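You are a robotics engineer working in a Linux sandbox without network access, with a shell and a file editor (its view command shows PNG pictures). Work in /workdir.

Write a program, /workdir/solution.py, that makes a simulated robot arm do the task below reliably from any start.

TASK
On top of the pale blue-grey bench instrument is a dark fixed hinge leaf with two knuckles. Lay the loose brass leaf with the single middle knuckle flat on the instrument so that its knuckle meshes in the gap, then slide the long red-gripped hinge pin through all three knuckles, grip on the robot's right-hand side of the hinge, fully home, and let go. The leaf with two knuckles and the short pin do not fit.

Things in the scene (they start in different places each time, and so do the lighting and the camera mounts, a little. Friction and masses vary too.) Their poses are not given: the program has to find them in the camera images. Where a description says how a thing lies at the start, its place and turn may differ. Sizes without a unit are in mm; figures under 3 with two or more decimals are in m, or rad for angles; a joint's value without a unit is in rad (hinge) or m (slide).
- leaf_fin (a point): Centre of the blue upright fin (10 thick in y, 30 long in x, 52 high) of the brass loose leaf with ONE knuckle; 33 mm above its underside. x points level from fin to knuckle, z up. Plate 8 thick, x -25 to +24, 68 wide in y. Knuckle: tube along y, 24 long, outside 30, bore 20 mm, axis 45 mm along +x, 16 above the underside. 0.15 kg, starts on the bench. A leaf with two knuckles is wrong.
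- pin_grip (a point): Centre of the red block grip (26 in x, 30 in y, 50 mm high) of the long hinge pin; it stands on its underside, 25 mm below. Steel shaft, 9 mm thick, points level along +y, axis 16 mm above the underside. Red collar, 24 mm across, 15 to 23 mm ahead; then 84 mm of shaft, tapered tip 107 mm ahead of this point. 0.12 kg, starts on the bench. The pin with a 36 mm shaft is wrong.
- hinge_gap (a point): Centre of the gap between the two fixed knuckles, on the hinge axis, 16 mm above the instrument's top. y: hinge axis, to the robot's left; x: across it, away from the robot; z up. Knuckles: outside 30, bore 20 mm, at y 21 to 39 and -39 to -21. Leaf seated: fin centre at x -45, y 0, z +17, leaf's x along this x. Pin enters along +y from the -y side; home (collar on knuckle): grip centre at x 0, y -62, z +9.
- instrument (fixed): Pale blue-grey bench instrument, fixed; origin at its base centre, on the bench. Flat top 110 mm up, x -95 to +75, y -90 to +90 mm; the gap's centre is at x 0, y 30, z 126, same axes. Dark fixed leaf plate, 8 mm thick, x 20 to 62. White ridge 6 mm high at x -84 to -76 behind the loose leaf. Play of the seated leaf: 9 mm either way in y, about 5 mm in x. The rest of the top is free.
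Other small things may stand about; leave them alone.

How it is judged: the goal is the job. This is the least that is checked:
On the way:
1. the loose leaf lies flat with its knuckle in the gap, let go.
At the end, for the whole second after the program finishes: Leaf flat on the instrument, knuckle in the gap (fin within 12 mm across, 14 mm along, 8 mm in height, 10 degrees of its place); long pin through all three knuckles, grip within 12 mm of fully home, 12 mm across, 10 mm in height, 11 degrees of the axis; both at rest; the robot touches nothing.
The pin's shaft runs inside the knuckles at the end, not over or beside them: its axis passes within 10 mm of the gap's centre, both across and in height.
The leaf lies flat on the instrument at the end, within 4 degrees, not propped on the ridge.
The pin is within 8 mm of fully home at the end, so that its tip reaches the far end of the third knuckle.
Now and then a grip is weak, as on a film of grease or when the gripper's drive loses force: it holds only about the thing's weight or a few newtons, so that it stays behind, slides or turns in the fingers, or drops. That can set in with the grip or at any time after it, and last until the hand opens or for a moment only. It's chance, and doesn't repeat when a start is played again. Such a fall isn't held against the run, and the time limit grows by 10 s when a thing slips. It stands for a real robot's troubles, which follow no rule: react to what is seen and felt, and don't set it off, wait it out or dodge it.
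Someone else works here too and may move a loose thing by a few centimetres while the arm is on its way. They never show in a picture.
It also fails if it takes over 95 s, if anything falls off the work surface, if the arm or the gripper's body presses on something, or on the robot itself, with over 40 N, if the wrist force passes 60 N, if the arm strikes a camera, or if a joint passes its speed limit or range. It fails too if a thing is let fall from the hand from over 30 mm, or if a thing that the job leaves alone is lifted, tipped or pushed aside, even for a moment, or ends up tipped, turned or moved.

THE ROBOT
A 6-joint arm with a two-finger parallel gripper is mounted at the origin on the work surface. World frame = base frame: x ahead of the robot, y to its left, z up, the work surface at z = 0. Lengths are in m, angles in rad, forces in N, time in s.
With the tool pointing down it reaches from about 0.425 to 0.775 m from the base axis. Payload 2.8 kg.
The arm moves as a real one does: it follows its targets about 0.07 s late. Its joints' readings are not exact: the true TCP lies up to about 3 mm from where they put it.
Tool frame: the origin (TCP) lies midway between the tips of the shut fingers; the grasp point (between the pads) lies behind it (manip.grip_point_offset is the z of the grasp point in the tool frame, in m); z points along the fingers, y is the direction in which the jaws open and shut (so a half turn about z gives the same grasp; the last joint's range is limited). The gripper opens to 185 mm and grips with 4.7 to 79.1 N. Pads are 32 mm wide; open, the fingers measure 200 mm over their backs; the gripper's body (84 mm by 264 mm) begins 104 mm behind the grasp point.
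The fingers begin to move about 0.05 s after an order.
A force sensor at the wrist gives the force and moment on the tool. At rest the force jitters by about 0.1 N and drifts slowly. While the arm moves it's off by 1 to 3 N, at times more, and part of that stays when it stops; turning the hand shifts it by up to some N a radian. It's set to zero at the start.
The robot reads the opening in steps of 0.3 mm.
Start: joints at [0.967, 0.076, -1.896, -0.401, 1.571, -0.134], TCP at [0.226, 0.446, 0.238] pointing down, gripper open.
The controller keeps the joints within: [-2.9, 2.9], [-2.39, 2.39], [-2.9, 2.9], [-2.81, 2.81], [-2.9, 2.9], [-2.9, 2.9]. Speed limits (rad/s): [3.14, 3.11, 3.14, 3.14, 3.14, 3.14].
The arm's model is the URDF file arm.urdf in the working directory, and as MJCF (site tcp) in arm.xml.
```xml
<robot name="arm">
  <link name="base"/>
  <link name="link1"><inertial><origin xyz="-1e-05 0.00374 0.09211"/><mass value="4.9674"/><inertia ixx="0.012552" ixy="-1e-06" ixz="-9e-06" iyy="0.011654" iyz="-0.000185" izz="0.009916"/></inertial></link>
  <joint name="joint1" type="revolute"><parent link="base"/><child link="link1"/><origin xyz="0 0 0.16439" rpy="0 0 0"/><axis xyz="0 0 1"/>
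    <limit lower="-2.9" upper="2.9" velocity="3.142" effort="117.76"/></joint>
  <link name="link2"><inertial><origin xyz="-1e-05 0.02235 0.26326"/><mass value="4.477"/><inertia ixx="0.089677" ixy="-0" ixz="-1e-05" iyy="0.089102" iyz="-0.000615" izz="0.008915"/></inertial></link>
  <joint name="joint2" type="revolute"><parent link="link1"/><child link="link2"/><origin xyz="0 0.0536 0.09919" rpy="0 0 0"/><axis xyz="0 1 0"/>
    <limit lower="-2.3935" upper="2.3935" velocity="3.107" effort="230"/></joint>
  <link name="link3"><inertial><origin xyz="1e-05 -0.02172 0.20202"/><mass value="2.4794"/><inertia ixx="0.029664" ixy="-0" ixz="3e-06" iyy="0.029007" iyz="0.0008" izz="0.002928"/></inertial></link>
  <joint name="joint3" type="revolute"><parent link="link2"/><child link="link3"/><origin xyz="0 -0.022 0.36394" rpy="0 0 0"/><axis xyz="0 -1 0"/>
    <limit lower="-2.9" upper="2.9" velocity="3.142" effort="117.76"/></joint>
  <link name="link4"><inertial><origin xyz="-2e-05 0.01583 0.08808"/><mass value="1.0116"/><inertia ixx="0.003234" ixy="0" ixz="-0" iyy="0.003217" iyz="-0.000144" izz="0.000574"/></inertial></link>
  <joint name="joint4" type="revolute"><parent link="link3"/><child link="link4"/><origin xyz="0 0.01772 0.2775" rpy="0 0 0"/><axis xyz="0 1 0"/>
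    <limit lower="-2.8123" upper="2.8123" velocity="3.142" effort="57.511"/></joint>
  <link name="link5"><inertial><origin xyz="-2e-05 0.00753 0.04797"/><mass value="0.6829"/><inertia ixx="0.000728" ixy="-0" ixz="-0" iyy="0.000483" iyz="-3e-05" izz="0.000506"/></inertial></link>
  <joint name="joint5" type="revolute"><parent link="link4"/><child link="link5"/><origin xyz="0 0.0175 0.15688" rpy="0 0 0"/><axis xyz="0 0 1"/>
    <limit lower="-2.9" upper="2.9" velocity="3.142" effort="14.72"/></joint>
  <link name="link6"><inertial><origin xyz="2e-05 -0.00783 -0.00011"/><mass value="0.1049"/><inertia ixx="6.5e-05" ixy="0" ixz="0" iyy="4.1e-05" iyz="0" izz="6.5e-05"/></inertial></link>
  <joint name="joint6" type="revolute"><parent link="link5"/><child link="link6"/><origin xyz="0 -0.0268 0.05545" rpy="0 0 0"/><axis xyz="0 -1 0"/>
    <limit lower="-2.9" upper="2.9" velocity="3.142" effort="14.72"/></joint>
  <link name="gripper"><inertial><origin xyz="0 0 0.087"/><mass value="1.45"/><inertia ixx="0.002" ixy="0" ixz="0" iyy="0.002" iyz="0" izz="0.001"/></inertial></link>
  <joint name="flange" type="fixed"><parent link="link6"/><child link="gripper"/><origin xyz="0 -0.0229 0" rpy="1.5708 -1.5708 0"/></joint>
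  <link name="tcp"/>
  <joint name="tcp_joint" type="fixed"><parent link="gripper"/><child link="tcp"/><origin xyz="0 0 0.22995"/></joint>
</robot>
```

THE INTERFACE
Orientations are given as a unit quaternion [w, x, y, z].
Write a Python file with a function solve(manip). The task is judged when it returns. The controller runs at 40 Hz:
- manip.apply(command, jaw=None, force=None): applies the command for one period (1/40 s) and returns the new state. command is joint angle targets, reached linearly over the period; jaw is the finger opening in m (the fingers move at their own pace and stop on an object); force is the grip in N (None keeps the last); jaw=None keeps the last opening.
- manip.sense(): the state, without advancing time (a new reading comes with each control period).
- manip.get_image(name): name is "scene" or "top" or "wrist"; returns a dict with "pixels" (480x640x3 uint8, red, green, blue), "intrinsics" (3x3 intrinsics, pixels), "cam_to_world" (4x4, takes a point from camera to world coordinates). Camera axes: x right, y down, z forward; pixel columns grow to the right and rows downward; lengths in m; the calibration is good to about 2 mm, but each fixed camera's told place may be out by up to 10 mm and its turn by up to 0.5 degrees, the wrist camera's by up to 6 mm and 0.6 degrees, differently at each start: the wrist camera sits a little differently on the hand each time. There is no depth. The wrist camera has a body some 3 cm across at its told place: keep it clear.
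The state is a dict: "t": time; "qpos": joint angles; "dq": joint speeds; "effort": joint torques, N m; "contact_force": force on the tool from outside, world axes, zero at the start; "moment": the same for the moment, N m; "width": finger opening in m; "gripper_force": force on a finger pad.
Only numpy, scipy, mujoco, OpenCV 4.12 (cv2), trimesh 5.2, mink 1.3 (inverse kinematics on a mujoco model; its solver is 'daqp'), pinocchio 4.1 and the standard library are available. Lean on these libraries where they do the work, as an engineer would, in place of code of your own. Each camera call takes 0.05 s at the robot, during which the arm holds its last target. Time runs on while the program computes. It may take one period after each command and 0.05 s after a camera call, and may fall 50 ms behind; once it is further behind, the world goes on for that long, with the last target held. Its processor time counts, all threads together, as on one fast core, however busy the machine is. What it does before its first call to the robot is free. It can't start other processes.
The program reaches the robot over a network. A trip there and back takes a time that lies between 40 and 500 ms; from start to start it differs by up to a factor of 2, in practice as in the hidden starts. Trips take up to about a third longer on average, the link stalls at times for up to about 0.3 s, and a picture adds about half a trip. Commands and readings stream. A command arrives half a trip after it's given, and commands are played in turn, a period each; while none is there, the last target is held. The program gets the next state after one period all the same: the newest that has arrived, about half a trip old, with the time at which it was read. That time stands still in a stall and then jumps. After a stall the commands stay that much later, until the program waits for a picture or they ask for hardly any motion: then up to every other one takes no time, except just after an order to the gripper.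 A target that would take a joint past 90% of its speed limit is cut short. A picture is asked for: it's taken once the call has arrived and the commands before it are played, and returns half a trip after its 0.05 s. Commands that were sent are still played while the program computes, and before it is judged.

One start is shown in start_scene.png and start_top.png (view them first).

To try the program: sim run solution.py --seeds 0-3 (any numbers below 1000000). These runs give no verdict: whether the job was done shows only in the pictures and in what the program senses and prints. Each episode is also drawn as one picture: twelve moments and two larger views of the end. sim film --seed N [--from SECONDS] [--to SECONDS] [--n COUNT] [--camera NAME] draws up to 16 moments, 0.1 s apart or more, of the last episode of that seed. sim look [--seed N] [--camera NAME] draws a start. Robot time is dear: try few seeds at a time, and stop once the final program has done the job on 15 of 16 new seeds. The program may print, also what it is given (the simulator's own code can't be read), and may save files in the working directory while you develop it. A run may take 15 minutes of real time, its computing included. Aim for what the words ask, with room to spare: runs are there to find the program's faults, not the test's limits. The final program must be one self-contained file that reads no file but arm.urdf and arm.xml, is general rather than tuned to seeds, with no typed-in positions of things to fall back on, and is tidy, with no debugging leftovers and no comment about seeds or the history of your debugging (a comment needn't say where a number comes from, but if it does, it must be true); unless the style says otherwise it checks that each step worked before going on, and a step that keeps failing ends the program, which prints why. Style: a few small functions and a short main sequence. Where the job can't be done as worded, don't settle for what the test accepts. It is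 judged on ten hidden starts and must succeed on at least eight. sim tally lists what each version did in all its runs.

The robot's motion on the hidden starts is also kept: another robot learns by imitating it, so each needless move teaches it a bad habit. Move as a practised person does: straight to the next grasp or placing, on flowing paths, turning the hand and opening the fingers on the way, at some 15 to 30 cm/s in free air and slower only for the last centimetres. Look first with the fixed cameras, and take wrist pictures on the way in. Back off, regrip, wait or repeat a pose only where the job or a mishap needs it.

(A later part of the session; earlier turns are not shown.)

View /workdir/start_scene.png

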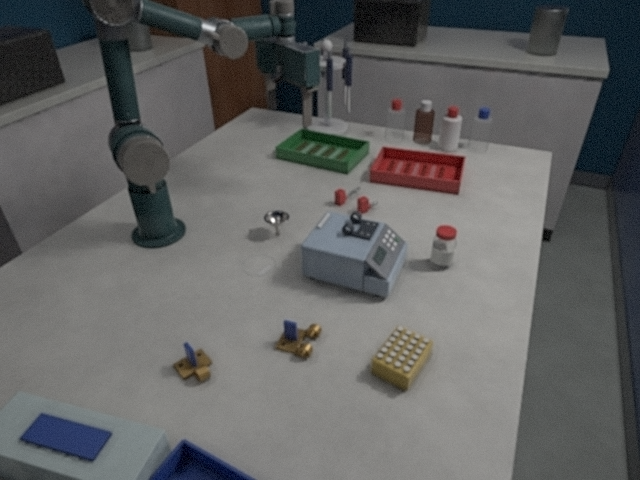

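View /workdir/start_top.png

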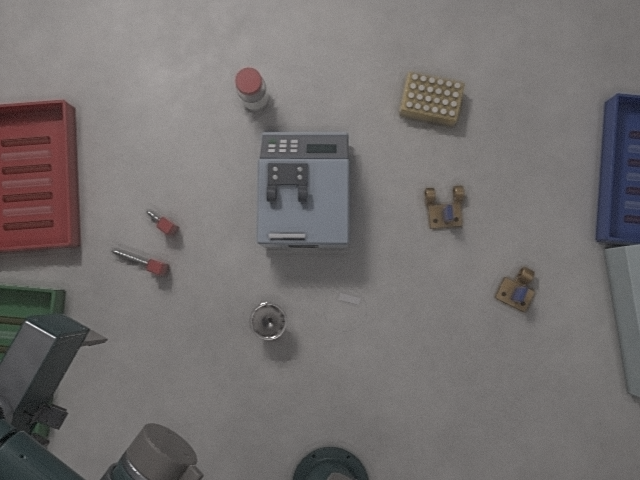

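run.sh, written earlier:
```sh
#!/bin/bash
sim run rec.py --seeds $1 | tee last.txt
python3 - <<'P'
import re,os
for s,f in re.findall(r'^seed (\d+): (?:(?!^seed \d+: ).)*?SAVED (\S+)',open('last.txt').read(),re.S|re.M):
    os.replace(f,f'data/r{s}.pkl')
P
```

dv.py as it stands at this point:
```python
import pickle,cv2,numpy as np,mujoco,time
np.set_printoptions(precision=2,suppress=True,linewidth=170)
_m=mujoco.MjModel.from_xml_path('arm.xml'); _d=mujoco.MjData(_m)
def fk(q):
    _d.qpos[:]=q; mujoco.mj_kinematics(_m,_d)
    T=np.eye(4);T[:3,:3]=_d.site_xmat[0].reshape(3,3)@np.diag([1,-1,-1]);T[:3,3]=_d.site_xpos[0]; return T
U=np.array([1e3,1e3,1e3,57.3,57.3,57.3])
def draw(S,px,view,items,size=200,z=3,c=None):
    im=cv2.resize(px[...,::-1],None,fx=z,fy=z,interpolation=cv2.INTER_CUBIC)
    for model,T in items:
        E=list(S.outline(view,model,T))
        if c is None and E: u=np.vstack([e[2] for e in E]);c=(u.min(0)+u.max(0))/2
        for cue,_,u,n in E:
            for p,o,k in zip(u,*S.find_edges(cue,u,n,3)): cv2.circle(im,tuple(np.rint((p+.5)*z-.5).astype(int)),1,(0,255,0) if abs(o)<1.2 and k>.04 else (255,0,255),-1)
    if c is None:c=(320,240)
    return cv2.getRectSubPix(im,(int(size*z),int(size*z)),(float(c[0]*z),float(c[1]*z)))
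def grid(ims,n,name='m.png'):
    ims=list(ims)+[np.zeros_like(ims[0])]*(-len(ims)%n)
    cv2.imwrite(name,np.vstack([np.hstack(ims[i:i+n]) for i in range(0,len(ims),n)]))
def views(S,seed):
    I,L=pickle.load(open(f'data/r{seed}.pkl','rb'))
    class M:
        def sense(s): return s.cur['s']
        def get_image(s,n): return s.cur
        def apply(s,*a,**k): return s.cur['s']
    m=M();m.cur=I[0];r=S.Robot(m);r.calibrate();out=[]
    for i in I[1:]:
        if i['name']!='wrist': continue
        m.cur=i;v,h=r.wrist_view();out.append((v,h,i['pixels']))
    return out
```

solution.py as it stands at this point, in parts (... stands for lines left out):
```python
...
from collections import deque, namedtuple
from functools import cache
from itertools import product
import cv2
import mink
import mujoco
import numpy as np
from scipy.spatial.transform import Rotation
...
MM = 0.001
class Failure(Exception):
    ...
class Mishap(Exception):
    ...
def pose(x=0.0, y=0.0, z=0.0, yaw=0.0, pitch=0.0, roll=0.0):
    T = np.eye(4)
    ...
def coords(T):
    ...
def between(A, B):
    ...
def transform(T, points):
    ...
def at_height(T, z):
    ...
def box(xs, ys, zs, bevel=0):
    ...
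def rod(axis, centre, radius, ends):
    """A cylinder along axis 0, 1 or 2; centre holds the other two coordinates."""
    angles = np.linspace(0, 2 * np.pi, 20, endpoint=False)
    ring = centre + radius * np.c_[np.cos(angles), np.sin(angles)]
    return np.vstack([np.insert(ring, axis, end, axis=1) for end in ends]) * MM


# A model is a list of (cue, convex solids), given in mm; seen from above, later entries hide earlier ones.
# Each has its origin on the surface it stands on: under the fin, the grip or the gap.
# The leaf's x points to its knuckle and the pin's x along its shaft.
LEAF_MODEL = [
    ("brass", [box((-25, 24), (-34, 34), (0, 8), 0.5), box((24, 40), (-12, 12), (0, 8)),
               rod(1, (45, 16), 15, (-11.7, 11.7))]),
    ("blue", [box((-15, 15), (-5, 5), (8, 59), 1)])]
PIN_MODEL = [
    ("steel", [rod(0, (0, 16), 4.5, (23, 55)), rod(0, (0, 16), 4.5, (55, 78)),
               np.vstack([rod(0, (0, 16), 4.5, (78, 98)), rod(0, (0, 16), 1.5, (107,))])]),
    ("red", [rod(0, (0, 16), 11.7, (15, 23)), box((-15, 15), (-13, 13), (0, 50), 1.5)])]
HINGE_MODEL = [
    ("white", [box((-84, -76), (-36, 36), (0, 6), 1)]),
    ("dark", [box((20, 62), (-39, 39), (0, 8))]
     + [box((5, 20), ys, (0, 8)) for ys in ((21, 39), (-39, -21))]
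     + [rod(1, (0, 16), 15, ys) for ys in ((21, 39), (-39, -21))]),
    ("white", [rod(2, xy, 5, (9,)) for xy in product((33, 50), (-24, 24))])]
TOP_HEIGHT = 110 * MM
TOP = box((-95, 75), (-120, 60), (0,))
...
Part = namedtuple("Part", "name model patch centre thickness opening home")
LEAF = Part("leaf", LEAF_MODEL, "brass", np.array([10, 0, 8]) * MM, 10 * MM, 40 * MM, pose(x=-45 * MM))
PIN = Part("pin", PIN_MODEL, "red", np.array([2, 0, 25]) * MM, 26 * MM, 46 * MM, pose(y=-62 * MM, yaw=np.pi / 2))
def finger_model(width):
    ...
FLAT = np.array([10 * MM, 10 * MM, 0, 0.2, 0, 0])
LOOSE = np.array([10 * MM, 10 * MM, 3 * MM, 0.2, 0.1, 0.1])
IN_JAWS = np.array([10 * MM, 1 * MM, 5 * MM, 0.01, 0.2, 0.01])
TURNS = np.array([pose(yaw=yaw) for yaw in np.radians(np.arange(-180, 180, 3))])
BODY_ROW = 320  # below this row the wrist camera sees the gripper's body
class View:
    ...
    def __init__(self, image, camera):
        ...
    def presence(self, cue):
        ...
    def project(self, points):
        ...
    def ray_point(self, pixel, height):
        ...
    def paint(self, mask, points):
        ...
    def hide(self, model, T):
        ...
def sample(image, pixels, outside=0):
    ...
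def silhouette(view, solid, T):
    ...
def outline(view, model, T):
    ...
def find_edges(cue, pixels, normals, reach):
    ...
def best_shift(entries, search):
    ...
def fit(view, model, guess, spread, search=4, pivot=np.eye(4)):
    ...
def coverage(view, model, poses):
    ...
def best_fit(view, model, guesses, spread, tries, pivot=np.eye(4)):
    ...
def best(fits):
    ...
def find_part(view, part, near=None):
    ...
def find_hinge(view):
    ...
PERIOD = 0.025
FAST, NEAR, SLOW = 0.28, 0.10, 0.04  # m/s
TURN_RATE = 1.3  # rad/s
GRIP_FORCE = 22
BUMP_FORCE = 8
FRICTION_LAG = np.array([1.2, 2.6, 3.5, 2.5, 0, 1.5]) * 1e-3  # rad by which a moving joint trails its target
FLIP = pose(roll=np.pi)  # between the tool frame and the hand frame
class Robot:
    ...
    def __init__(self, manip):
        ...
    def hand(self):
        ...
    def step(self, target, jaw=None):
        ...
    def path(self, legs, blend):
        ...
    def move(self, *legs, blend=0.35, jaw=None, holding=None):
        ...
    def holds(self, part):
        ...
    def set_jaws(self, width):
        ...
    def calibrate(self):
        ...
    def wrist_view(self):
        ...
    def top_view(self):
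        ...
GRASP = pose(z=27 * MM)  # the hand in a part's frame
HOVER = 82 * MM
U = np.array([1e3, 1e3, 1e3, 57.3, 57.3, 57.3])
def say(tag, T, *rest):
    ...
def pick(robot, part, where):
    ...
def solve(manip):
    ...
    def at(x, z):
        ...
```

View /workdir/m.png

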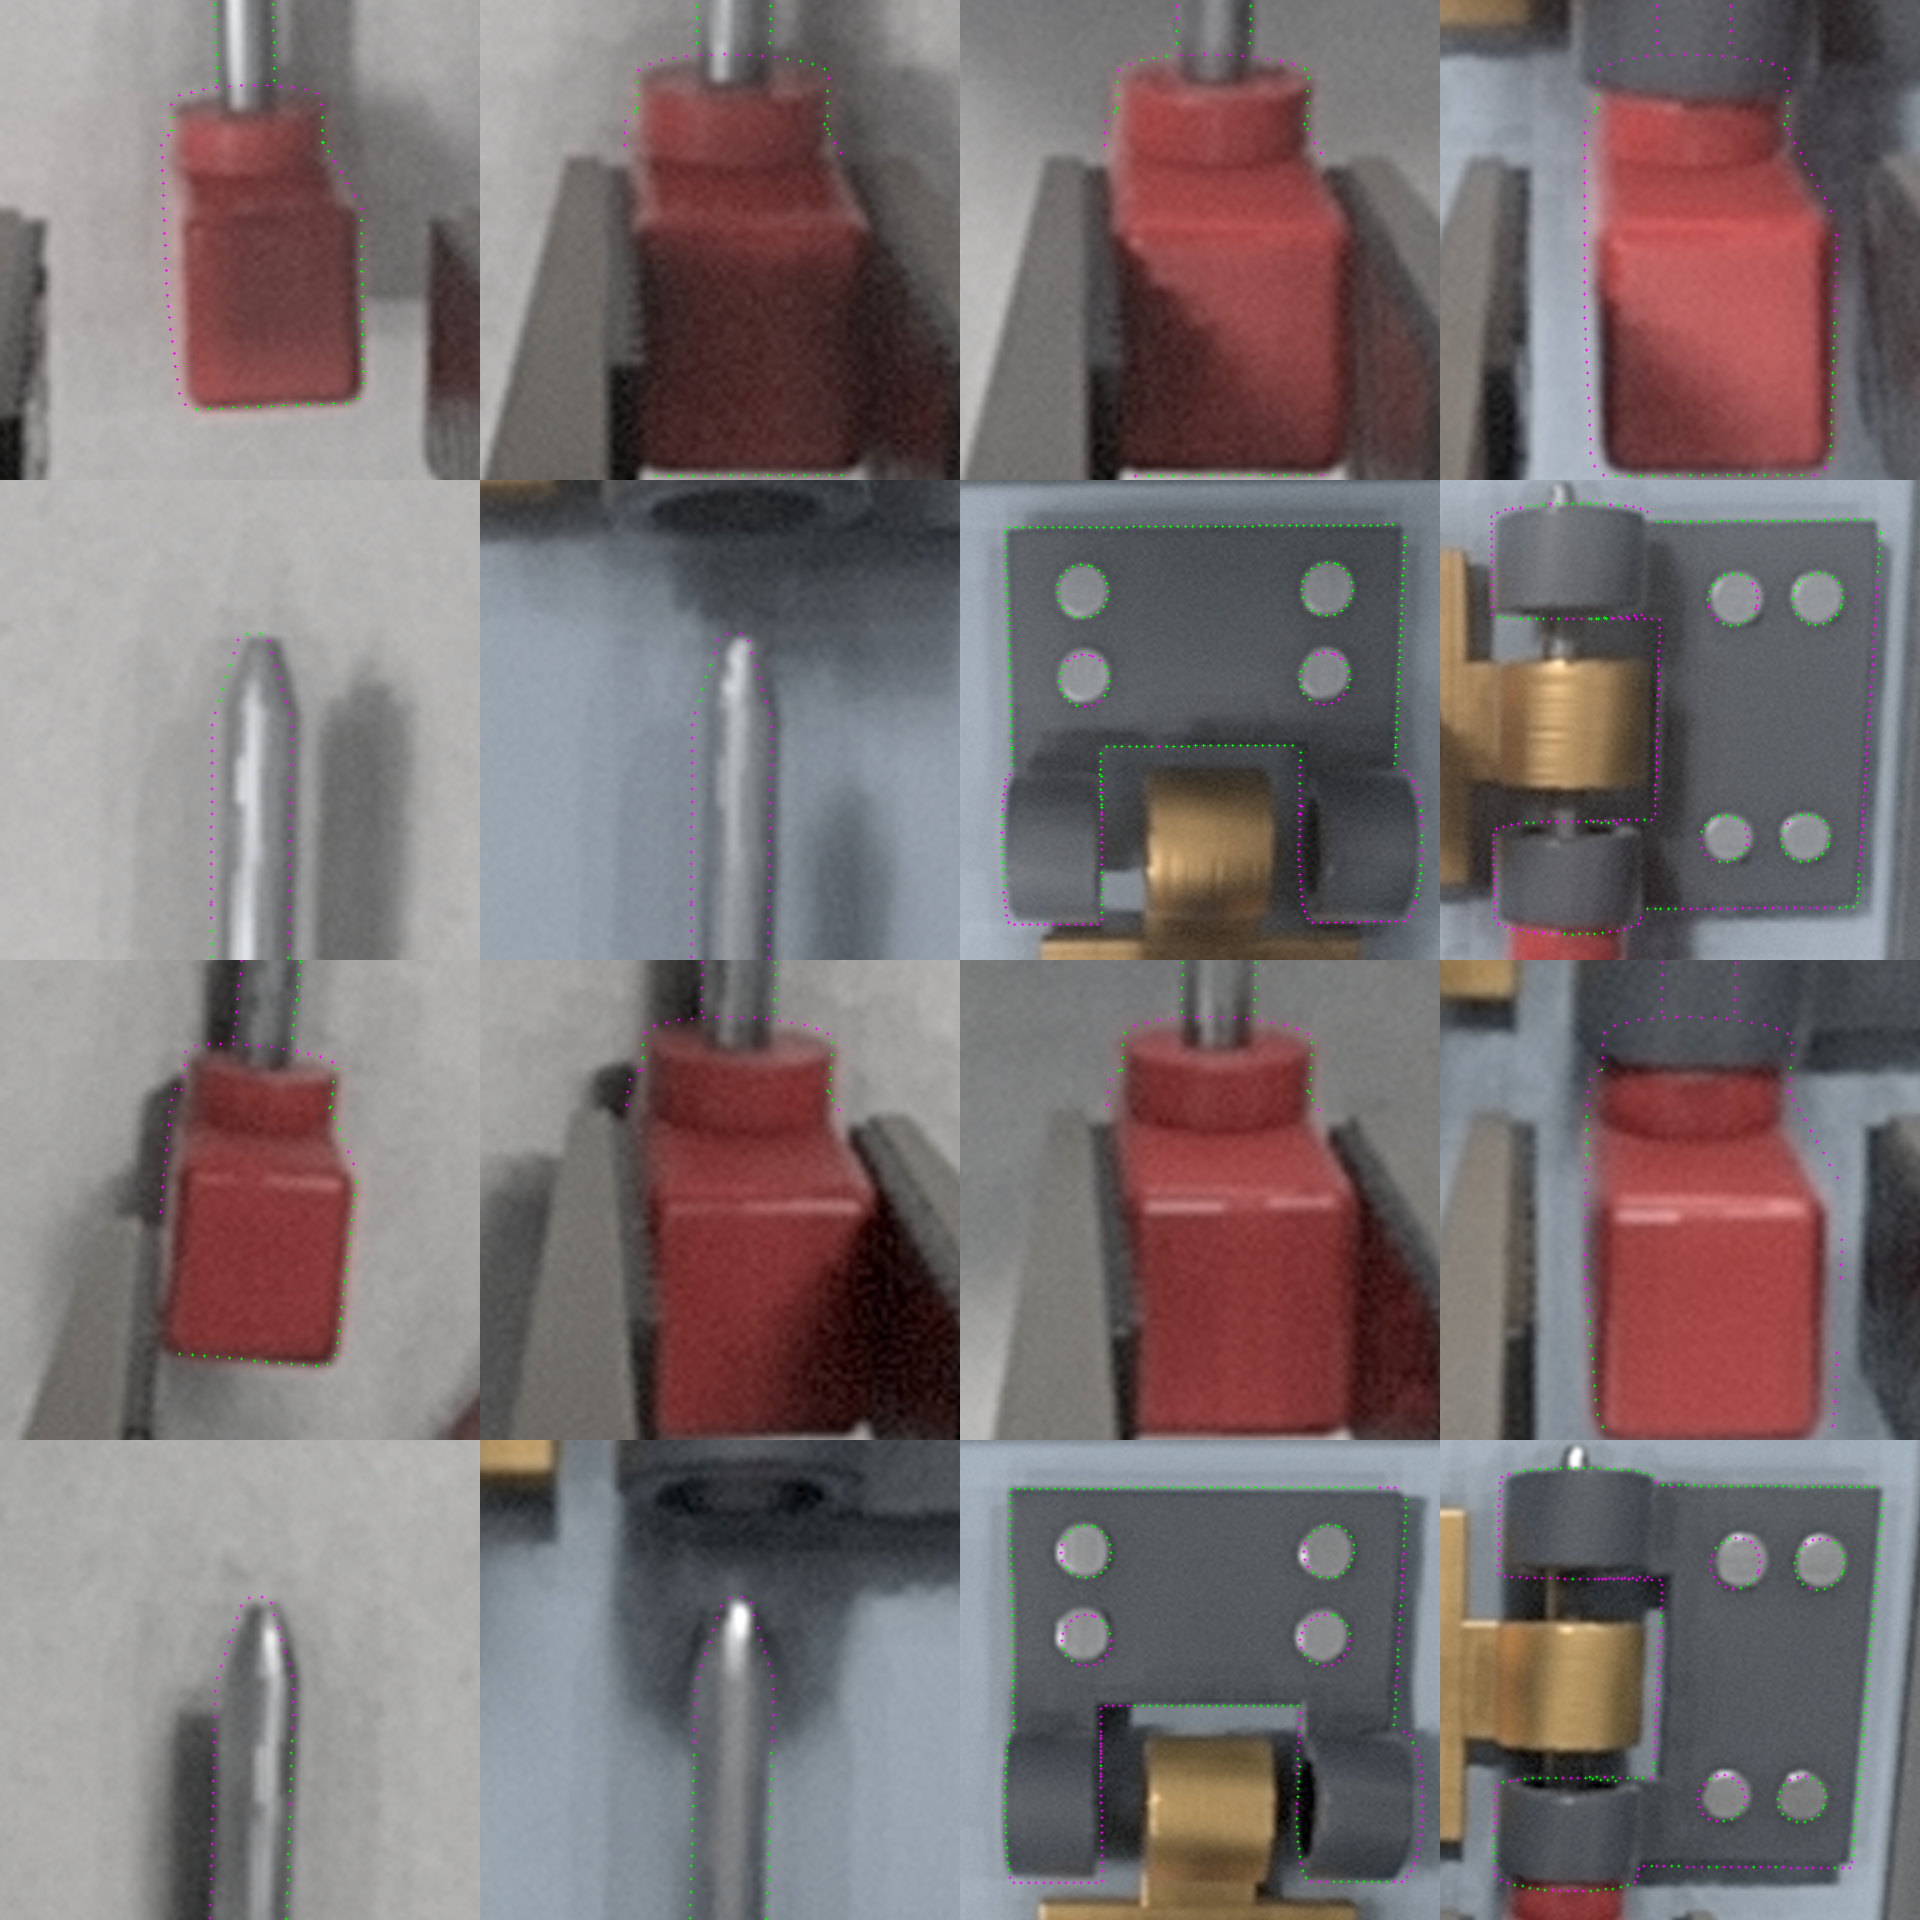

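```bash
cd /workdir; python3 - <<'E'
s=open('solution.py').read()
s=s.replace('''("red", [rod(0, (0, 16), 11.7, (15, 23)), box((-15, 15), (-13, 13), (0, 50), 1.5)])]''','''("red", [rod(0, (0, 16), 11, (15, 21)), box((-14.5, 14.5), (-12.5, 12.5), (14, 50), 1.5)])]''')
s=s.replace("product((33, 50), (-24, 24))","product((32.5, 50), (-24, 24))").replace("rod(1, (0, 16), 15, ys) for ys in ((21, 39), (-39, -21))","rod(1, (0, 16), 14.5, ys) for ys in ((21.5, 38.5), (-38.5, -21.5))")
open('solution.py','w').write(s)
E
./run.sh 3-10 | grep -v -E "6dof|drawn"
```

```text
seed 3: ran (23.2 s, 0.17 s of it while the program computed)
  peaks (forces smoothed over 0.04 s; joint_speed as a share of its limit): {'wrist_N': 5.62, 'joint_speed': 0.32}; upsets: ['leaf was moved 25 mm at 3.1 s']
  printed:
    hinge [575.4  50.2 110.    2.1   0.    0. ] [0.95 0.63 0.73]
    hover leaf [-22.5  25.8   0.   -0.9   0.    0. ] [0.64]
      kin [  1.1  -0.5 -25.8   0.   -0.1  -0. ] [ 1.    9.84 21.99]
      seen [  1.8  -0.3 -27.1  -0.    2.   -0. ] [0.9]
      carried [  2.   -0.4 -27.    0.    2.4   0. ] [ 0.93 21.99]
    hinge B [-1.5  7.6  0.   0.4  0.   0. ] [0.53]
      at seat [-0.9  0.9 -1.7  0.   0.1  0. ] [ 1.   -0.13 -0.92 -1.6 ]
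    hinge C [ 0.4 -0.5  0.  -0.   0.   0. ] [0.5]
    LEAF [-1.4  0.9 -1.9  0.1  3.2 -0. ] [0.78]
    hover pin [ 6.2  1.1  0.  -4.5  0.   0. ] [0.78]
      kin [  0.1  -1.9 -25.   -0.1  -0.1  -0.2] [ 1.   25.9  21.93]
      seen [  1.1   6.3 -29.   -0.3  -4.3   0.5] [0.52]
      carried [  0.2   6.7 -28.   -0.2  -1.9   0.6] [ 0.44 21.93]
    hinge E [-0.9 -0.2  0.  -0.1  0.   0. ] [0.68]
      at home [ 0.8  0.6  0.5  0.  -0.   0. ] [ 1.   -0.49 -0.02 -1.89]
    hinge F [ 0.6  0.2  0.  -0.4  0.   0. ] [0.56]
    PIN [-4.2 -1.  -2.7  0.2  3.7 -1. ] [1.]
    LEAF [-0.1  0.5 -2.4  1.   0.6 -0.9] [0.94]
    SAVED data/new_3867767.pkl t=21.8
seed 4: ran (23.39 s, 0.16 s of it while the program computed)
  peaks (forces smoothed over 0.04 s; joint_speed as a share of its limit): {'wrist_N': 6.21, 'joint_speed': 0.35}
  printed:
    hinge [616.   75.7 110.  -11.5   0.    0. ] [0.97 0.58 0.86]
    hover leaf [11.1  1.4  0.   0.7  0.   0. ] [0.7]
      kin [  0.9  -0.5 -25.4  -0.   -0.1  -0. ] [ 1.    9.84 21.98]
      seen [  0.3  -0.4 -28.   -0.4   2.4  -0.5] [0.92]
      carried [  0.6  -0.4 -27.5  -0.7   2.   -0.7] [ 1.   21.98]
    hinge B [6.8 2.1 0.  0.8 0.  0. ] [0.88]
      at seat [-0.4 -0.1 -1.4 -0.   0.1 -0. ] [1.   0.94 1.67 1.09]
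    hinge C [-0.2  0.2  0.  -0.1  0.   0. ] [0.76]
    LEAF [-0.1 -0.3 -2.6 -0.3  1.5 -0.5] [0.81]
    hover pin [-2.3 -3.8  0.   3.1  0.   0. ] [0.94]
      kin [ -0.1  -1.7 -25.4  -0.    0.   -0.2] [ 1.   25.9  21.93]
      seen [ -1.3   1.  -19.6  -0.6   4.1   0.1] [0.94]
      carried [ -1.3   1.1 -17.4  -0.7   5.5   0.1] [ 0.92 21.93]
    hinge E [ 1.1 -0.5  0.  -0.   0.   0. ] [0.8]
      at home [ 0.  -0.7  0.7 -0.   0.   0. ] [ 1.   -1.37 -5.48  0.21]
    hinge F [-0.6 -0.4  0.   0.2  0.   0. ] [0.79]
    PIN [-3.1 -1.9 -0.7 -0.   3.9 -1.4] [0.99]
    LEAF [ 1.1  0.4 -2.6 -0.1  0.  -0.1] [0.92]
    SAVED data/new_3611528.pkl t=22.0
seed 5: ran (23.17 s, 0.21 s of it while the program computed)
  peaks (forces smoothed over 0.04 s; joint_speed as a share of its limit): {'wrist_N': 10.81, 'joint_speed': 0.4}
  printed:
    hinge [612.1  95.  110.   -5.7   0.    0. ] [0.98 0.7  0.84]
    hover leaf [ 4.4 -1.1  0.  -0.1  0.   0. ] [0.78]
      kin [  0.6  -0.3 -26.4   0.   -0.   -0. ] [ 1.    9.84 21.99]
      seen [  0.5  -0.1 -28.6  -0.5   0.4  -0.5] [1.]
      carried [  0.5  -0.  -29.   -0.7   0.8  -0.5] [ 0.91 21.99]
    hinge B [1.8 2.5 0.  0.3 0.  0. ] [0.93]
      at seat [-0.2 -0.7 -1.  -0.1  0.1 -0. ] [ 0.   -1.22 -0.72  7.74]
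    hinge C [-0.8  0.2  0.  -0.4  0.   0. ] [0.71]
    LEAF [ 0.8 -1.3 -1.5 -0.5  1.8 -0.5] [0.75]
    hover pin [-0.4  1.1  0.   3.5  0.   0. ] [0.76]
      kin [  0.6  -1.4 -25.4  -0.1  -0.1  -0.1] [ 1.   26.16 21.87]
      seen [  0.4  -0.4 -21.9  -0.7   2.4   0. ] [0.8]
      carried [  3.2   0.1 -21.7  -0.8  -1.    0.1] [ 0.73 21.87]
    hinge E [ 1.2 -0.2  0.  -0.4  0.   0. ] [0.77]
      at home [ 0.  -0.6  0.8 -0.   0.   0. ] [ 1.    0.37  0.43 -0.68]
    hinge F [-0.7 -0.8  0.   0.8  0.   0. ] [0.77]
    PIN [-2.3 -2.1 -0.8  1.8  3.6 -1.7] [1.]
    LEAF [ 2.5 -0.5 -2.7 -0.2  0.1 -0.3] [0.92]
    SAVED data/new_3713067.pkl t=21.8
seed 6: ran (23.13 s, 0.11 s of it while the program computed)
  peaks (forces smoothed over 0.04 s; joint_speed as a share of its limit): {'wrist_N': 9.3, 'joint_speed': 0.38}
  printed:
    hinge [595.9  62.  110.   -3.1   0.    0. ] [0.97 0.5  0.59]
    hover leaf [1.8 4.4 0.  0.  0.  0. ] [0.78]
      kin [  0.6  -0.6 -26.4  -0.1  -0.1  -0. ] [ 1.    9.84 21.99]
      seen [ -0.1  -0.4 -29.7  -0.6   2.6  -0.5] [0.96]
      carried [  0.2  -0.3 -29.2  -0.8   2.2  -0.7] [ 1.   21.99]
    hinge B [ 3.   3.3  0.  -0.4  0.   0. ] [0.65]
      at seat [ 0.   0.6 -0.7  0.  -0.   0. ] [ 1.    1.89 -1.29  6.44]
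    hinge C [ 0.  -0.1  0.   0.3  0.   0. ] [0.51]
    LEAF [ 0.1  0.5 -2.8 -0.8  1.7 -0.5] [0.92]
    hover pin [ 6.8 -2.   0.   2.2  0.   0. ] [0.87]
      kin [  0.4  -1.3 -25.5  -0.1  -0.1  -0.1] [ 1.   25.9  21.93]
      seen [  0.1   0.7 -19.   -0.9   4.6   0.1] [0.75]
      carried [ -1.6  -3.2 -17.7  -1.5   7.9  -0.2] [ 0.65 21.93]
    hinge E [ 0.9 -0.2  0.  -0.2  0.   0. ] [0.79]
      at home [ 0.1 -0.2  0.7 -0.   0.  -0. ] [ 1.   -0.54  0.96 -1.04]
    hinge F [-0.3 -0.3  0.   0.1  0.   0. ] [0.7]
    PIN [-3.5 -2.6 -2.7  1.3  4.2 -2. ] [0.96]
    LEAF [ 1.3  1.  -2.2 -0.2  0.4 -0.1] [0.93]
    SAVED data/new_3967045.pkl t=21.7
seed 7: ran (22.92 s, 0.16 s of it while the program computed)
  peaks (forces smoothed over 0.04 s; joint_speed as a share of its limit): {'wrist_N': 6.52, 'joint_speed': 0.36}
  printed:
    hinge [604.  100.3 110.   -6.5   0.    0. ] [0.94 0.69 0.74]
    hover leaf [ 0.5  2.5  0.  -1.   0.   0. ] [0.83]
      kin [  0.9  -1.3 -25.2   0.   -0.1  -0.1] [ 1.    9.84 21.97]
      seen [  0.5  -0.1 -28.   -0.2   0.9  -0.6] [0.99]
      carried [  0.6  -0.1 -27.7  -0.2   1.   -0.7] [ 1.   21.97]
    hinge B [ 0.7  3.7  0.  -0.5  0.   0. ] [0.47]
      at seat [-0.2 -0.  -1.  -0.1  0.  -0. ] [ 1.   -1.83 -1.14  6.55]
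    hinge C [-0.1  0.1  0.   0.2  0.   0. ] [0.47]
    LEAF [-0.2 -0.8 -3.7 -0.5  1.1 -0.6] [0.89]
    hover pin [ 0.1 -4.8  0.  -0.6  0.   0. ] [0.96]
      kin [  0.2  -0.5 -26.    0.    0.   -0.1] [ 1.   25.9  21.96]
      seen [ -0.5   0.2 -21.9  -0.1   3.2   0. ] [0.86]
      carried [ -0.6   0.5 -17.7  -0.4   6.1   0.1] [ 0.92 21.96]
    hinge E [ 0.9 -1.   0.  -0.1  0.   0. ] [0.62]
      at home [ 0.2 -0.5  0.6 -0.   0.   0.1] [ 1.   -0.29  1.41 -1.18]
    hinge F [-0.2 -0.1  0.   0.3  0.   0. ] [0.69]
    PIN [-3.2 -1.3 -2.3 -1.1  3.6 -1.7] [0.99]
    LEAF [ 0.9 -0.3 -2.9 -0.3 -0.  -0.3] [1.]
    SAVED data/new_3550671.pkl t=21.5
seed 8: ran (22.87 s, 0.07 s of it while the program computed)
  peaks (forces smoothed over 0.04 s; joint_speed as a share of its limit): {'wrist_N': 8.68, 'joint_speed': 0.37}; upsets: ['leaf was moved 16 mm at 3.7 s']
  printed:
    hinge [584.6 104.4 110.    6.8   0.    0. ] [0.95 0.66 0.87]
    hover leaf [ 7.7 19.9  0.  -0.3  0.   0. ] [0.83]
      kin [  0.9  -1.1 -26.1   0.   -0.1  -0. ] [ 1.    9.84 21.98]
      seen [  0.6  -0.2 -28.8  -0.4   1.8  -0.9] [1.]
      carried [  0.8  -0.2 -28.7  -0.4   1.1  -0.8] [ 1.   21.98]
    hinge B [-0.5  5.6  0.   0.8  0.   0. ] [0.65]
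      at seat [ 0.   0.7 -0.8  0.1 -0.   0. ] [ 1.   -9.81  0.74 17.39]
    hinge C [-0.3  0.2  0.  -0.1  0.   0. ] [0.54]
    LEAF [ 0.1  0.2 -1.9 -0.2  2.4 -0.8] [0.79]
    hover pin [4.4 4.1 0.  4.9 0.  0. ] [0.63]
      kin [  0.2  -1.8 -25.4  -0.1  -0.1  -0.1] [ 1.  25.9 22. ]
      seen [ -2.3  -3.2 -28.2  -1.6   1.3  -0.2] [0.53]
      carried [  0.7   0.6 -27.   -0.2  -1.7   0.2] [ 0.91 22.  ]
    hinge E [ 0.1 -0.4  0.  -0.3  0.   0. ] [0.8]
      at home [ 0.5  0.5  0.6 -0.  -0.   0. ] [ 1.    1.01 -1.5  -0.47]
    hinge F [-0.  -0.4  0.   0.4  0.   0. ] [0.8]
    PIN [-4.7  0.4 -3.7 -1.1  3.4 -0.7] [1.]
    LEAF [ 1.8  0.7 -3.1  0.1 -0.5 -0.3] [0.98]
    SAVED data/new_3932179.pkl t=21.4
seed 9: ran (24.26 s, 0.16 s of it while the program computed)
  peaks (forces smoothed over 0.04 s; joint_speed as a share of its limit): {'wrist_N': 3.93, 'joint_speed': 0.35}; upsets: ['leaf was moved 22 mm at 3.9 s']
  printed:
    hinge [620.7  63.3 110.    6.7   0.    0. ] [0.92 0.63 0.81]
    hover leaf [-30.3  -4.3  -0.   -0.2   0.    0. ] [0.76]
      kin [  1.   -0.9 -26.1   0.   -0.   -0.1] [ 1.    9.84 22.  ]
      seen [  0.4  -0.2 -27.9  -0.5   3.   -0.4] [0.84]
      carried [  1.2   0.1 -27.4  -0.5   0.4  -0.5] [ 0.75 22.  ]
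    hinge B [-9.  -1.3  0.   0.5  0.   0. ] [0.54]
      at seat [-0.7  0.2 -1.4  0.   0.1  0. ] [ 1.   -0.63 -0.51 -3.03]
    hinge C [-1.6  0.1  0.  -0.2  0.   0. ] [0.53]
    LEAF [ 0.7 -0.1 -1.6 -0.5  1.7 -0.7] [0.67]
    hover pin [-6.7 11.5  0.  -0.9  0.   0. ] [0.42]
      kin [  0.6  -1.4 -25.3   0.   -0.1  -0.1] [ 1.   25.9  21.92]
      seen [ 2.  -4.  -4.2 -0.4 10.4 -0.3] [0.59]
      carried [  1.4  -4.9 -11.6  -1.1   7.7  -0.4] [ 0.42 22.  ]
    hinge E [ 0.7 -0.4  0.  -0.1  0.   0. ] [0.78]
      at home [ 1.   0.6  0.6  0.  -0.   0. ] [ 1.   -0.05 -0.35 -1.87]
    hinge F [-0.3 -0.4  0.  -0.1  0.   0. ] [0.79]
    PIN [-3.6 -1.7 -1.9  1.   4.8 -2.9] [0.96]
    LEAF [ 2.3  0.1 -2.4  0.3 -0.  -0.4] [0.9]
    SAVED data/new_3742517.pkl t=22.8
seed 10: ran (23.82 s, 0.09 s of it while the program computed)
  peaks (forces smoothed over 0.04 s; joint_speed as a share of its limit): {'wrist_N': 5.68, 'joint_speed': 0.31}
  printed:
    hinge [622.3  53.5 110.   -8.9   0.    0. ] [0.97 0.71 0.69]
    hover leaf [ 2.4 -2.8  0.  -0.4  0.   0. ] [0.79]
      kin [  0.   -0.1 -26.8   0.    0.    0. ] [ 1.    9.84 21.98]
      seen [  0.8  -0.  -26.   -0.2  -0.   -0.3] [0.95]
      carried [  0.2  -0.1 -27.1  -0.3   2.   -0.2] [ 1.   21.98]
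    hinge B [ 0.5  2.   0.  -0.3  0.   0. ] [0.85]
      at seat [-1.  -0.1 -2.1 -0.   0.2 -0. ] [ 1.   -0.38  0.07  1.56]
    hinge C [ 0.  -0.1  0.   0.2  0.   0. ] [0.8]
    LEAF [-1.5 -0.5 -2.  -0.6  0.8 -0.6] [0.98]
    hover pin [-0.8  2.3  0.   4.9  0.   0. ] [0.73]
      kin [  1.5  -1.  -25.   -0.   -0.2  -0.1] [ 1.   25.9  21.94]
      seen [  0.6  -4.  -16.   -1.7   7.   -0.3] [0.53]
      carried [  0.8   0.7 -20.9  -0.8   4.    0.1] [ 0.93 21.94]
    hinge E [ 1.4 -0.1  0.  -0.4  0.   0. ] [0.8]
      at home [-0.  -0.6  0.8 -0.   0.   0. ] [ 1.   -0.8  -5.64 -0.21]
    hinge F [-0.7 -0.6  0.   0.2  0.   0. ] [0.73]
    PIN [-3.9 -1.4 -3.6  1.1  4.9 -0.4] [1.]
    LEAF [-0.8 -0.4 -2.4 -0.1  0.1 -0.5] [0.96]
    SAVED data/new_3984634.pkl t=22.4
8 run
```

```bash
cd /workdir; cat > t4.py <<'E'
from dv import *
import solution as S
from solution import *
for seed,tm in ((2,3.5),(3,3.1),(8,3.7),(9,3.9)):
    I,L=pickle.load(open(f'data/r{seed}.pkl','rb'))
    t=np.array([l[2]['t'] for l in L]);k=np.searchsorted(t,tm)
    g=fk(I[3]['s']['qpos'])[:3,3];d=fk(L[k][2]['qpos'])[:3,3]-g
    print(seed,'dist at move',d*1e3,np.linalg.norm(d),'hover pic',I[2]['s']['t'])
I,L=pickle.load(open(f'data/r4.pkl','rb'))
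print([ (i['k'],round(i['s']['t'],2)) for i in I])
for a,b,n in ((I[4]['k'],I[5]['k'],3),(I[8]['k'],I[9]['k'],4)):
    H=fk(L[b-1][0])
    for q,j,s in L[a:b:n]: print(round(s['t'],2),j,coords(between(H,fk(q)))[:3]*1e3,coords(between(H,fk(s['qpos'])))[[0,1,2,4]]*U[[0,1,2,4]],s['contact_force'],s['moment'],round(s['gripper_force'],1))
ims=[];ims2=[]
for seed in range(1,11):
    V=views(S,seed);v,h,px=V[6];c=v.project(transform(h,np.array([.095,0,-.01])))
    r,g,b=v.rgb;ch=np.clip((r-b)/v.light*500+200,0,255).astype(np.uint8)
    f=lambda im:cv2.resize(cv2.getRectSubPix(np.ascontiguousarray(im),(48,90),tuple(map(float,c))),None,fx=4,fy=4,interpolation=cv2.INTER_CUBIC)
    ims.append(f(px[...,::-1]));ims2.append(f(np.dstack([ch]*3)))
grid(ims+ims2,10)
E
python3 t4.py
```

View /workdir/m.png

```text
2 dist at move [-37.74  57.33 168.34] 0.18179913902001307 hover pic 4.45
3 dist at move [-88.04 163.33 177.14] 0.2565278545241351 hover pic 4.675
8 dist at move [-19.41  14.19 162.36] 0.1641265223643301 hover pic 4.6
9 dist at move [ 19.8   51.79 164.1 ] 0.17321433058809 hover pic 4.8167
[(0, 0.14), (0, 0.33), (166, 4.96), (220, 6.57), (331, 9.54), (381, 11.0), (494, 14.03), (545, 15.49), (660, 18.63), (760, 21.35)]
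9.57 None [-6.72 -1.3  43.96] [-6.09 -0.66 45.62 -0.14] [ 0.09  1.14 -1.15] [ 0.02  0.01 -0.01] 22.0
9.65 None [-6.08 -1.23 43.  ] [-6.11 -0.68 45.38 -0.12] [ 0.29  1.05 -1.06] [ 0.01  0.   -0.  ] 22.0
9.72 None [-4.33 -0.9  40.64] [-6.15 -0.69 45.08 -0.09] [ 0.29  1.31 -0.84] [ 0.02  0.01 -0.01] 22.0
9.8 None [-2.9  -0.64 34.61] [-6.23 -0.69 43.98  0.01] [-0.05  0.64 -1.06] [ 0.01  0.08 -0.01] 22.0
9.88 None [-1.58 -0.38 27.22] [-4.74 -0.38 42.02 -0.06] [-0.73  0.8  -0.18] [ 0.01  0.05 -0.02] 22.0
9.95 None [-1.07 -0.26 19.71] [-2.37  0.16 37.8  -0.12] [ 0.09  0.48 -0.24] [ 0.02 -0.01 -0.01] 22.0
10.03 None [-1.09 -0.25 12.34] [-1.05  0.46 30.71 -0.  ] [-0.25  0.67 -0.66] [ 0.03 -0.02 -0.02] 22.0
10.1 None [-1.15 -0.26  6.  ] [-0.84  0.5  22.06  0.16] [-0.44  1.75 -2.02] [ 0.03 -0.02 -0.01] 22.0
10.18 None [-1.18 -0.26  1.47] [-1.26  0.41 13.74  0.29] [-0.03  1.16 -1.08] [ 0.03 -0.01 -0.02] 22.0
10.25 None [-1.2  -0.27 -1.11] [-1.71  0.31  6.57  0.36] [ 0.76  2.38 -2.08] [ 0.02  0.   -0.01] 22.0
10.32 None [-1.15 -0.25 -2.13] [-1.96  0.26  1.73  0.38] [ 0.06  1.31 -2.91] [ 0.02  0.01 -0.01] 22.0
10.4 None [-0.58 -0.13 -1.37] [-1.6   0.33 -1.32  0.29] [0.28 1.63 4.52] [-0.   -0.03 -0.01] 22.0
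10.47 0.03 [-0.2  -0.04 -0.48] [-0.65  0.47 -1.39  0.1 ] [-0.96  1.62  4.05] [ 0.12  0.3  -0.01] 22.0
10.54 0.03 [-0.07 -0.02 -0.16] [-0.51  0.34 -1.38  0.08] [-0.23  2.02  2.23] [ 0.18  0.13 -0.02] 22.0
10.62 0.03 [-0.02 -0.   -0.05] [-0.51  0.17 -1.46  0.09] [-0.21  1.55 -0.31] [ 0.03  0.01 -0.01] 0.0
10.69 0.03 [-0.01 -0.   -0.01] [-0.42 -0.01 -1.42  0.08] [-0.03  1.26  0.26] [ 0.01 -0.01 -0.01] 0.0
10.78 None [-0. -0. -0.] [-0.38 -0.12 -1.42  0.08] [0.01 1.29 0.2 ] [ 0.01 -0.   -0.02] 0.0
18.67 None [-97.44   1.18   1.12] [-98.65   0.86   1.34  -0.  ] [ 0.3  -0.08 -0.82] [-0.02 -0.   -0.01] 21.9
18.77 None [-96.59   0.73   1.5 ] [-98.65   0.86   1.33  -0.  ] [ 0.25 -0.16 -0.9 ] [-0.02  0.    0.  ] 21.9
18.86 None [-94.12   0.11   1.46] [-98.35   0.87   1.34   0.  ] [-0.03 -0.58 -1.  ] [-0.04  0.   -0.  ] 21.9
18.98 None [-90.24  -0.3    1.26] [-96.33   0.99   1.34  -0.  ] [ 0.33 -0.48 -0.76] [-0.03 -0.    0.01] 21.9
19.07 None [-85.48  -0.59   1.24] [-93.43   1.13   1.01  -0.  ] [-0.1  -0.51 -1.28] [-0.04  0.03  0.01] 21.9
19.18 None [-79.81  -0.68   1.29] [-88.67  -0.08   1.23   0.  ] [ 0.96 -0.09 -1.04] [-0.03 -0.04  0.01] 21.9
19.27 None [-73.81  -0.68   1.28] [-83.41  -0.62   1.36   0.  ] [ 0.26 -0.37 -1.5 ] [-0.03 -0.01  0.01] 21.9
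19.38 None [-67.8   -0.65   1.23] [-77.44  -0.68   1.35   0.  ] [-0.06 -0.15 -0.59] [-0.03 -0.   -0.  ] 21.9
19.48 None [-61.8   -0.62   1.18] [-71.33  -0.65   1.3    0.  ] [ 0.12 -0.3  -1.56] [-0.02 -0.01  0.01] 21.9
19.57 None [-55.79  -0.58   1.13] [-65.82  -0.63   1.24   0.  ] [-0.15 -0.32 -1.12] [-0.01 -0.    0.  ] 21.9
19.67 None [-49.78  -0.55   1.09] [-59.86  -0.6    1.17   0.  ] [ 0.41 -0.3  -0.55] [-0.02 -0.    0.  ] 21.9
19.77 None [-43.78  -0.53   1.06] [-53.9   -0.57   1.12   0.  ] [-0.34 -0.19 -1.29] [-0.02 -0.01  0.  ] 21.9
19.87 None [-37.77  -0.5    1.03] [-48.26  -0.55   1.09   0.  ] [ 0.41 -0.78 -0.84] [-0.04 -0.01 -0.  ] 21.9
19.98 None [-31.77  -0.48   1.  ] [-41.99  -0.52   1.05   0.  ] [ 0.6  -0.71 -0.89] [-0.02 -0.01  0.01] 21.9
20.07 None [-25.76  -0.46   0.99] [-35.96  -0.5    1.03   0.  ] [ 0.29 -0.67 -0.71] [-0.03 -0.01 -0.  ] 21.9
20.18 None [-19.81  -0.44   0.96] [-29.94  -0.48   1.     0.  ] [ 0.69 -0.35 -0.14] [-0.01  0.01  0.  ] 21.9
20.27 None [-14.4   -0.49   0.88] [-23.93  -0.45   0.98   0.01] [ 0.37 -0.41 -0.43] [-0.02 -0.01  0.01] 21.9
20.38 None [-9.93 -0.72  0.75] [-18.04  -0.46   0.96   0.01] [ 0.7  -0.51 -1.  ] [-0.01 -0.01  0.  ] 21.9
20.48 None [-5.9 -0.9  0.5] [-12.83  -0.57   0.89   0.  ] [-0.06  0.16 -0.72] [-0.   -0.02 -0.  ] 21.9
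20.57 None [-2.13 -0.93  0.15] [-8.57 -0.65  0.6   0.  ] [ 0.49 -0.89 -1.05] [-0.02 -0.01 -0.  ] 21.9
20.68 None [ 0.23 -0.87 -0.04] [-4.71 -0.65  0.18  0.  ] [-0.07 -0.54 -0.77] [-0.01 -0.01  0.  ] 21.9
20.77 None [ 0.5  -0.4  -0.02] [-1.23 -0.68 -0.16  0.  ] [ 0.27 -0.11 -1.14] [-0.   -0.    0.01] 21.9
20.87 0.04 [ 0.13 -0.1  -0.01] [-0.53 -0.72 -0.28  0.12] [-1.46 -5.97  0.43] [-1.4   0.45  0.05] 21.9
20.97 0.04 [ 0.03 -0.02 -0.  ] [-0.52 -0.72 -0.28  0.12] [-1.63 -5.76  0.33] [-1.35  0.48  0.06] 21.9
21.07 0.04 [ 0. -0. -0.] [-0.19 -0.7  -0.25  0.08] [ 0.12 -0.2   0.24] [-0.02 -0.   -0.01] 0.0
```

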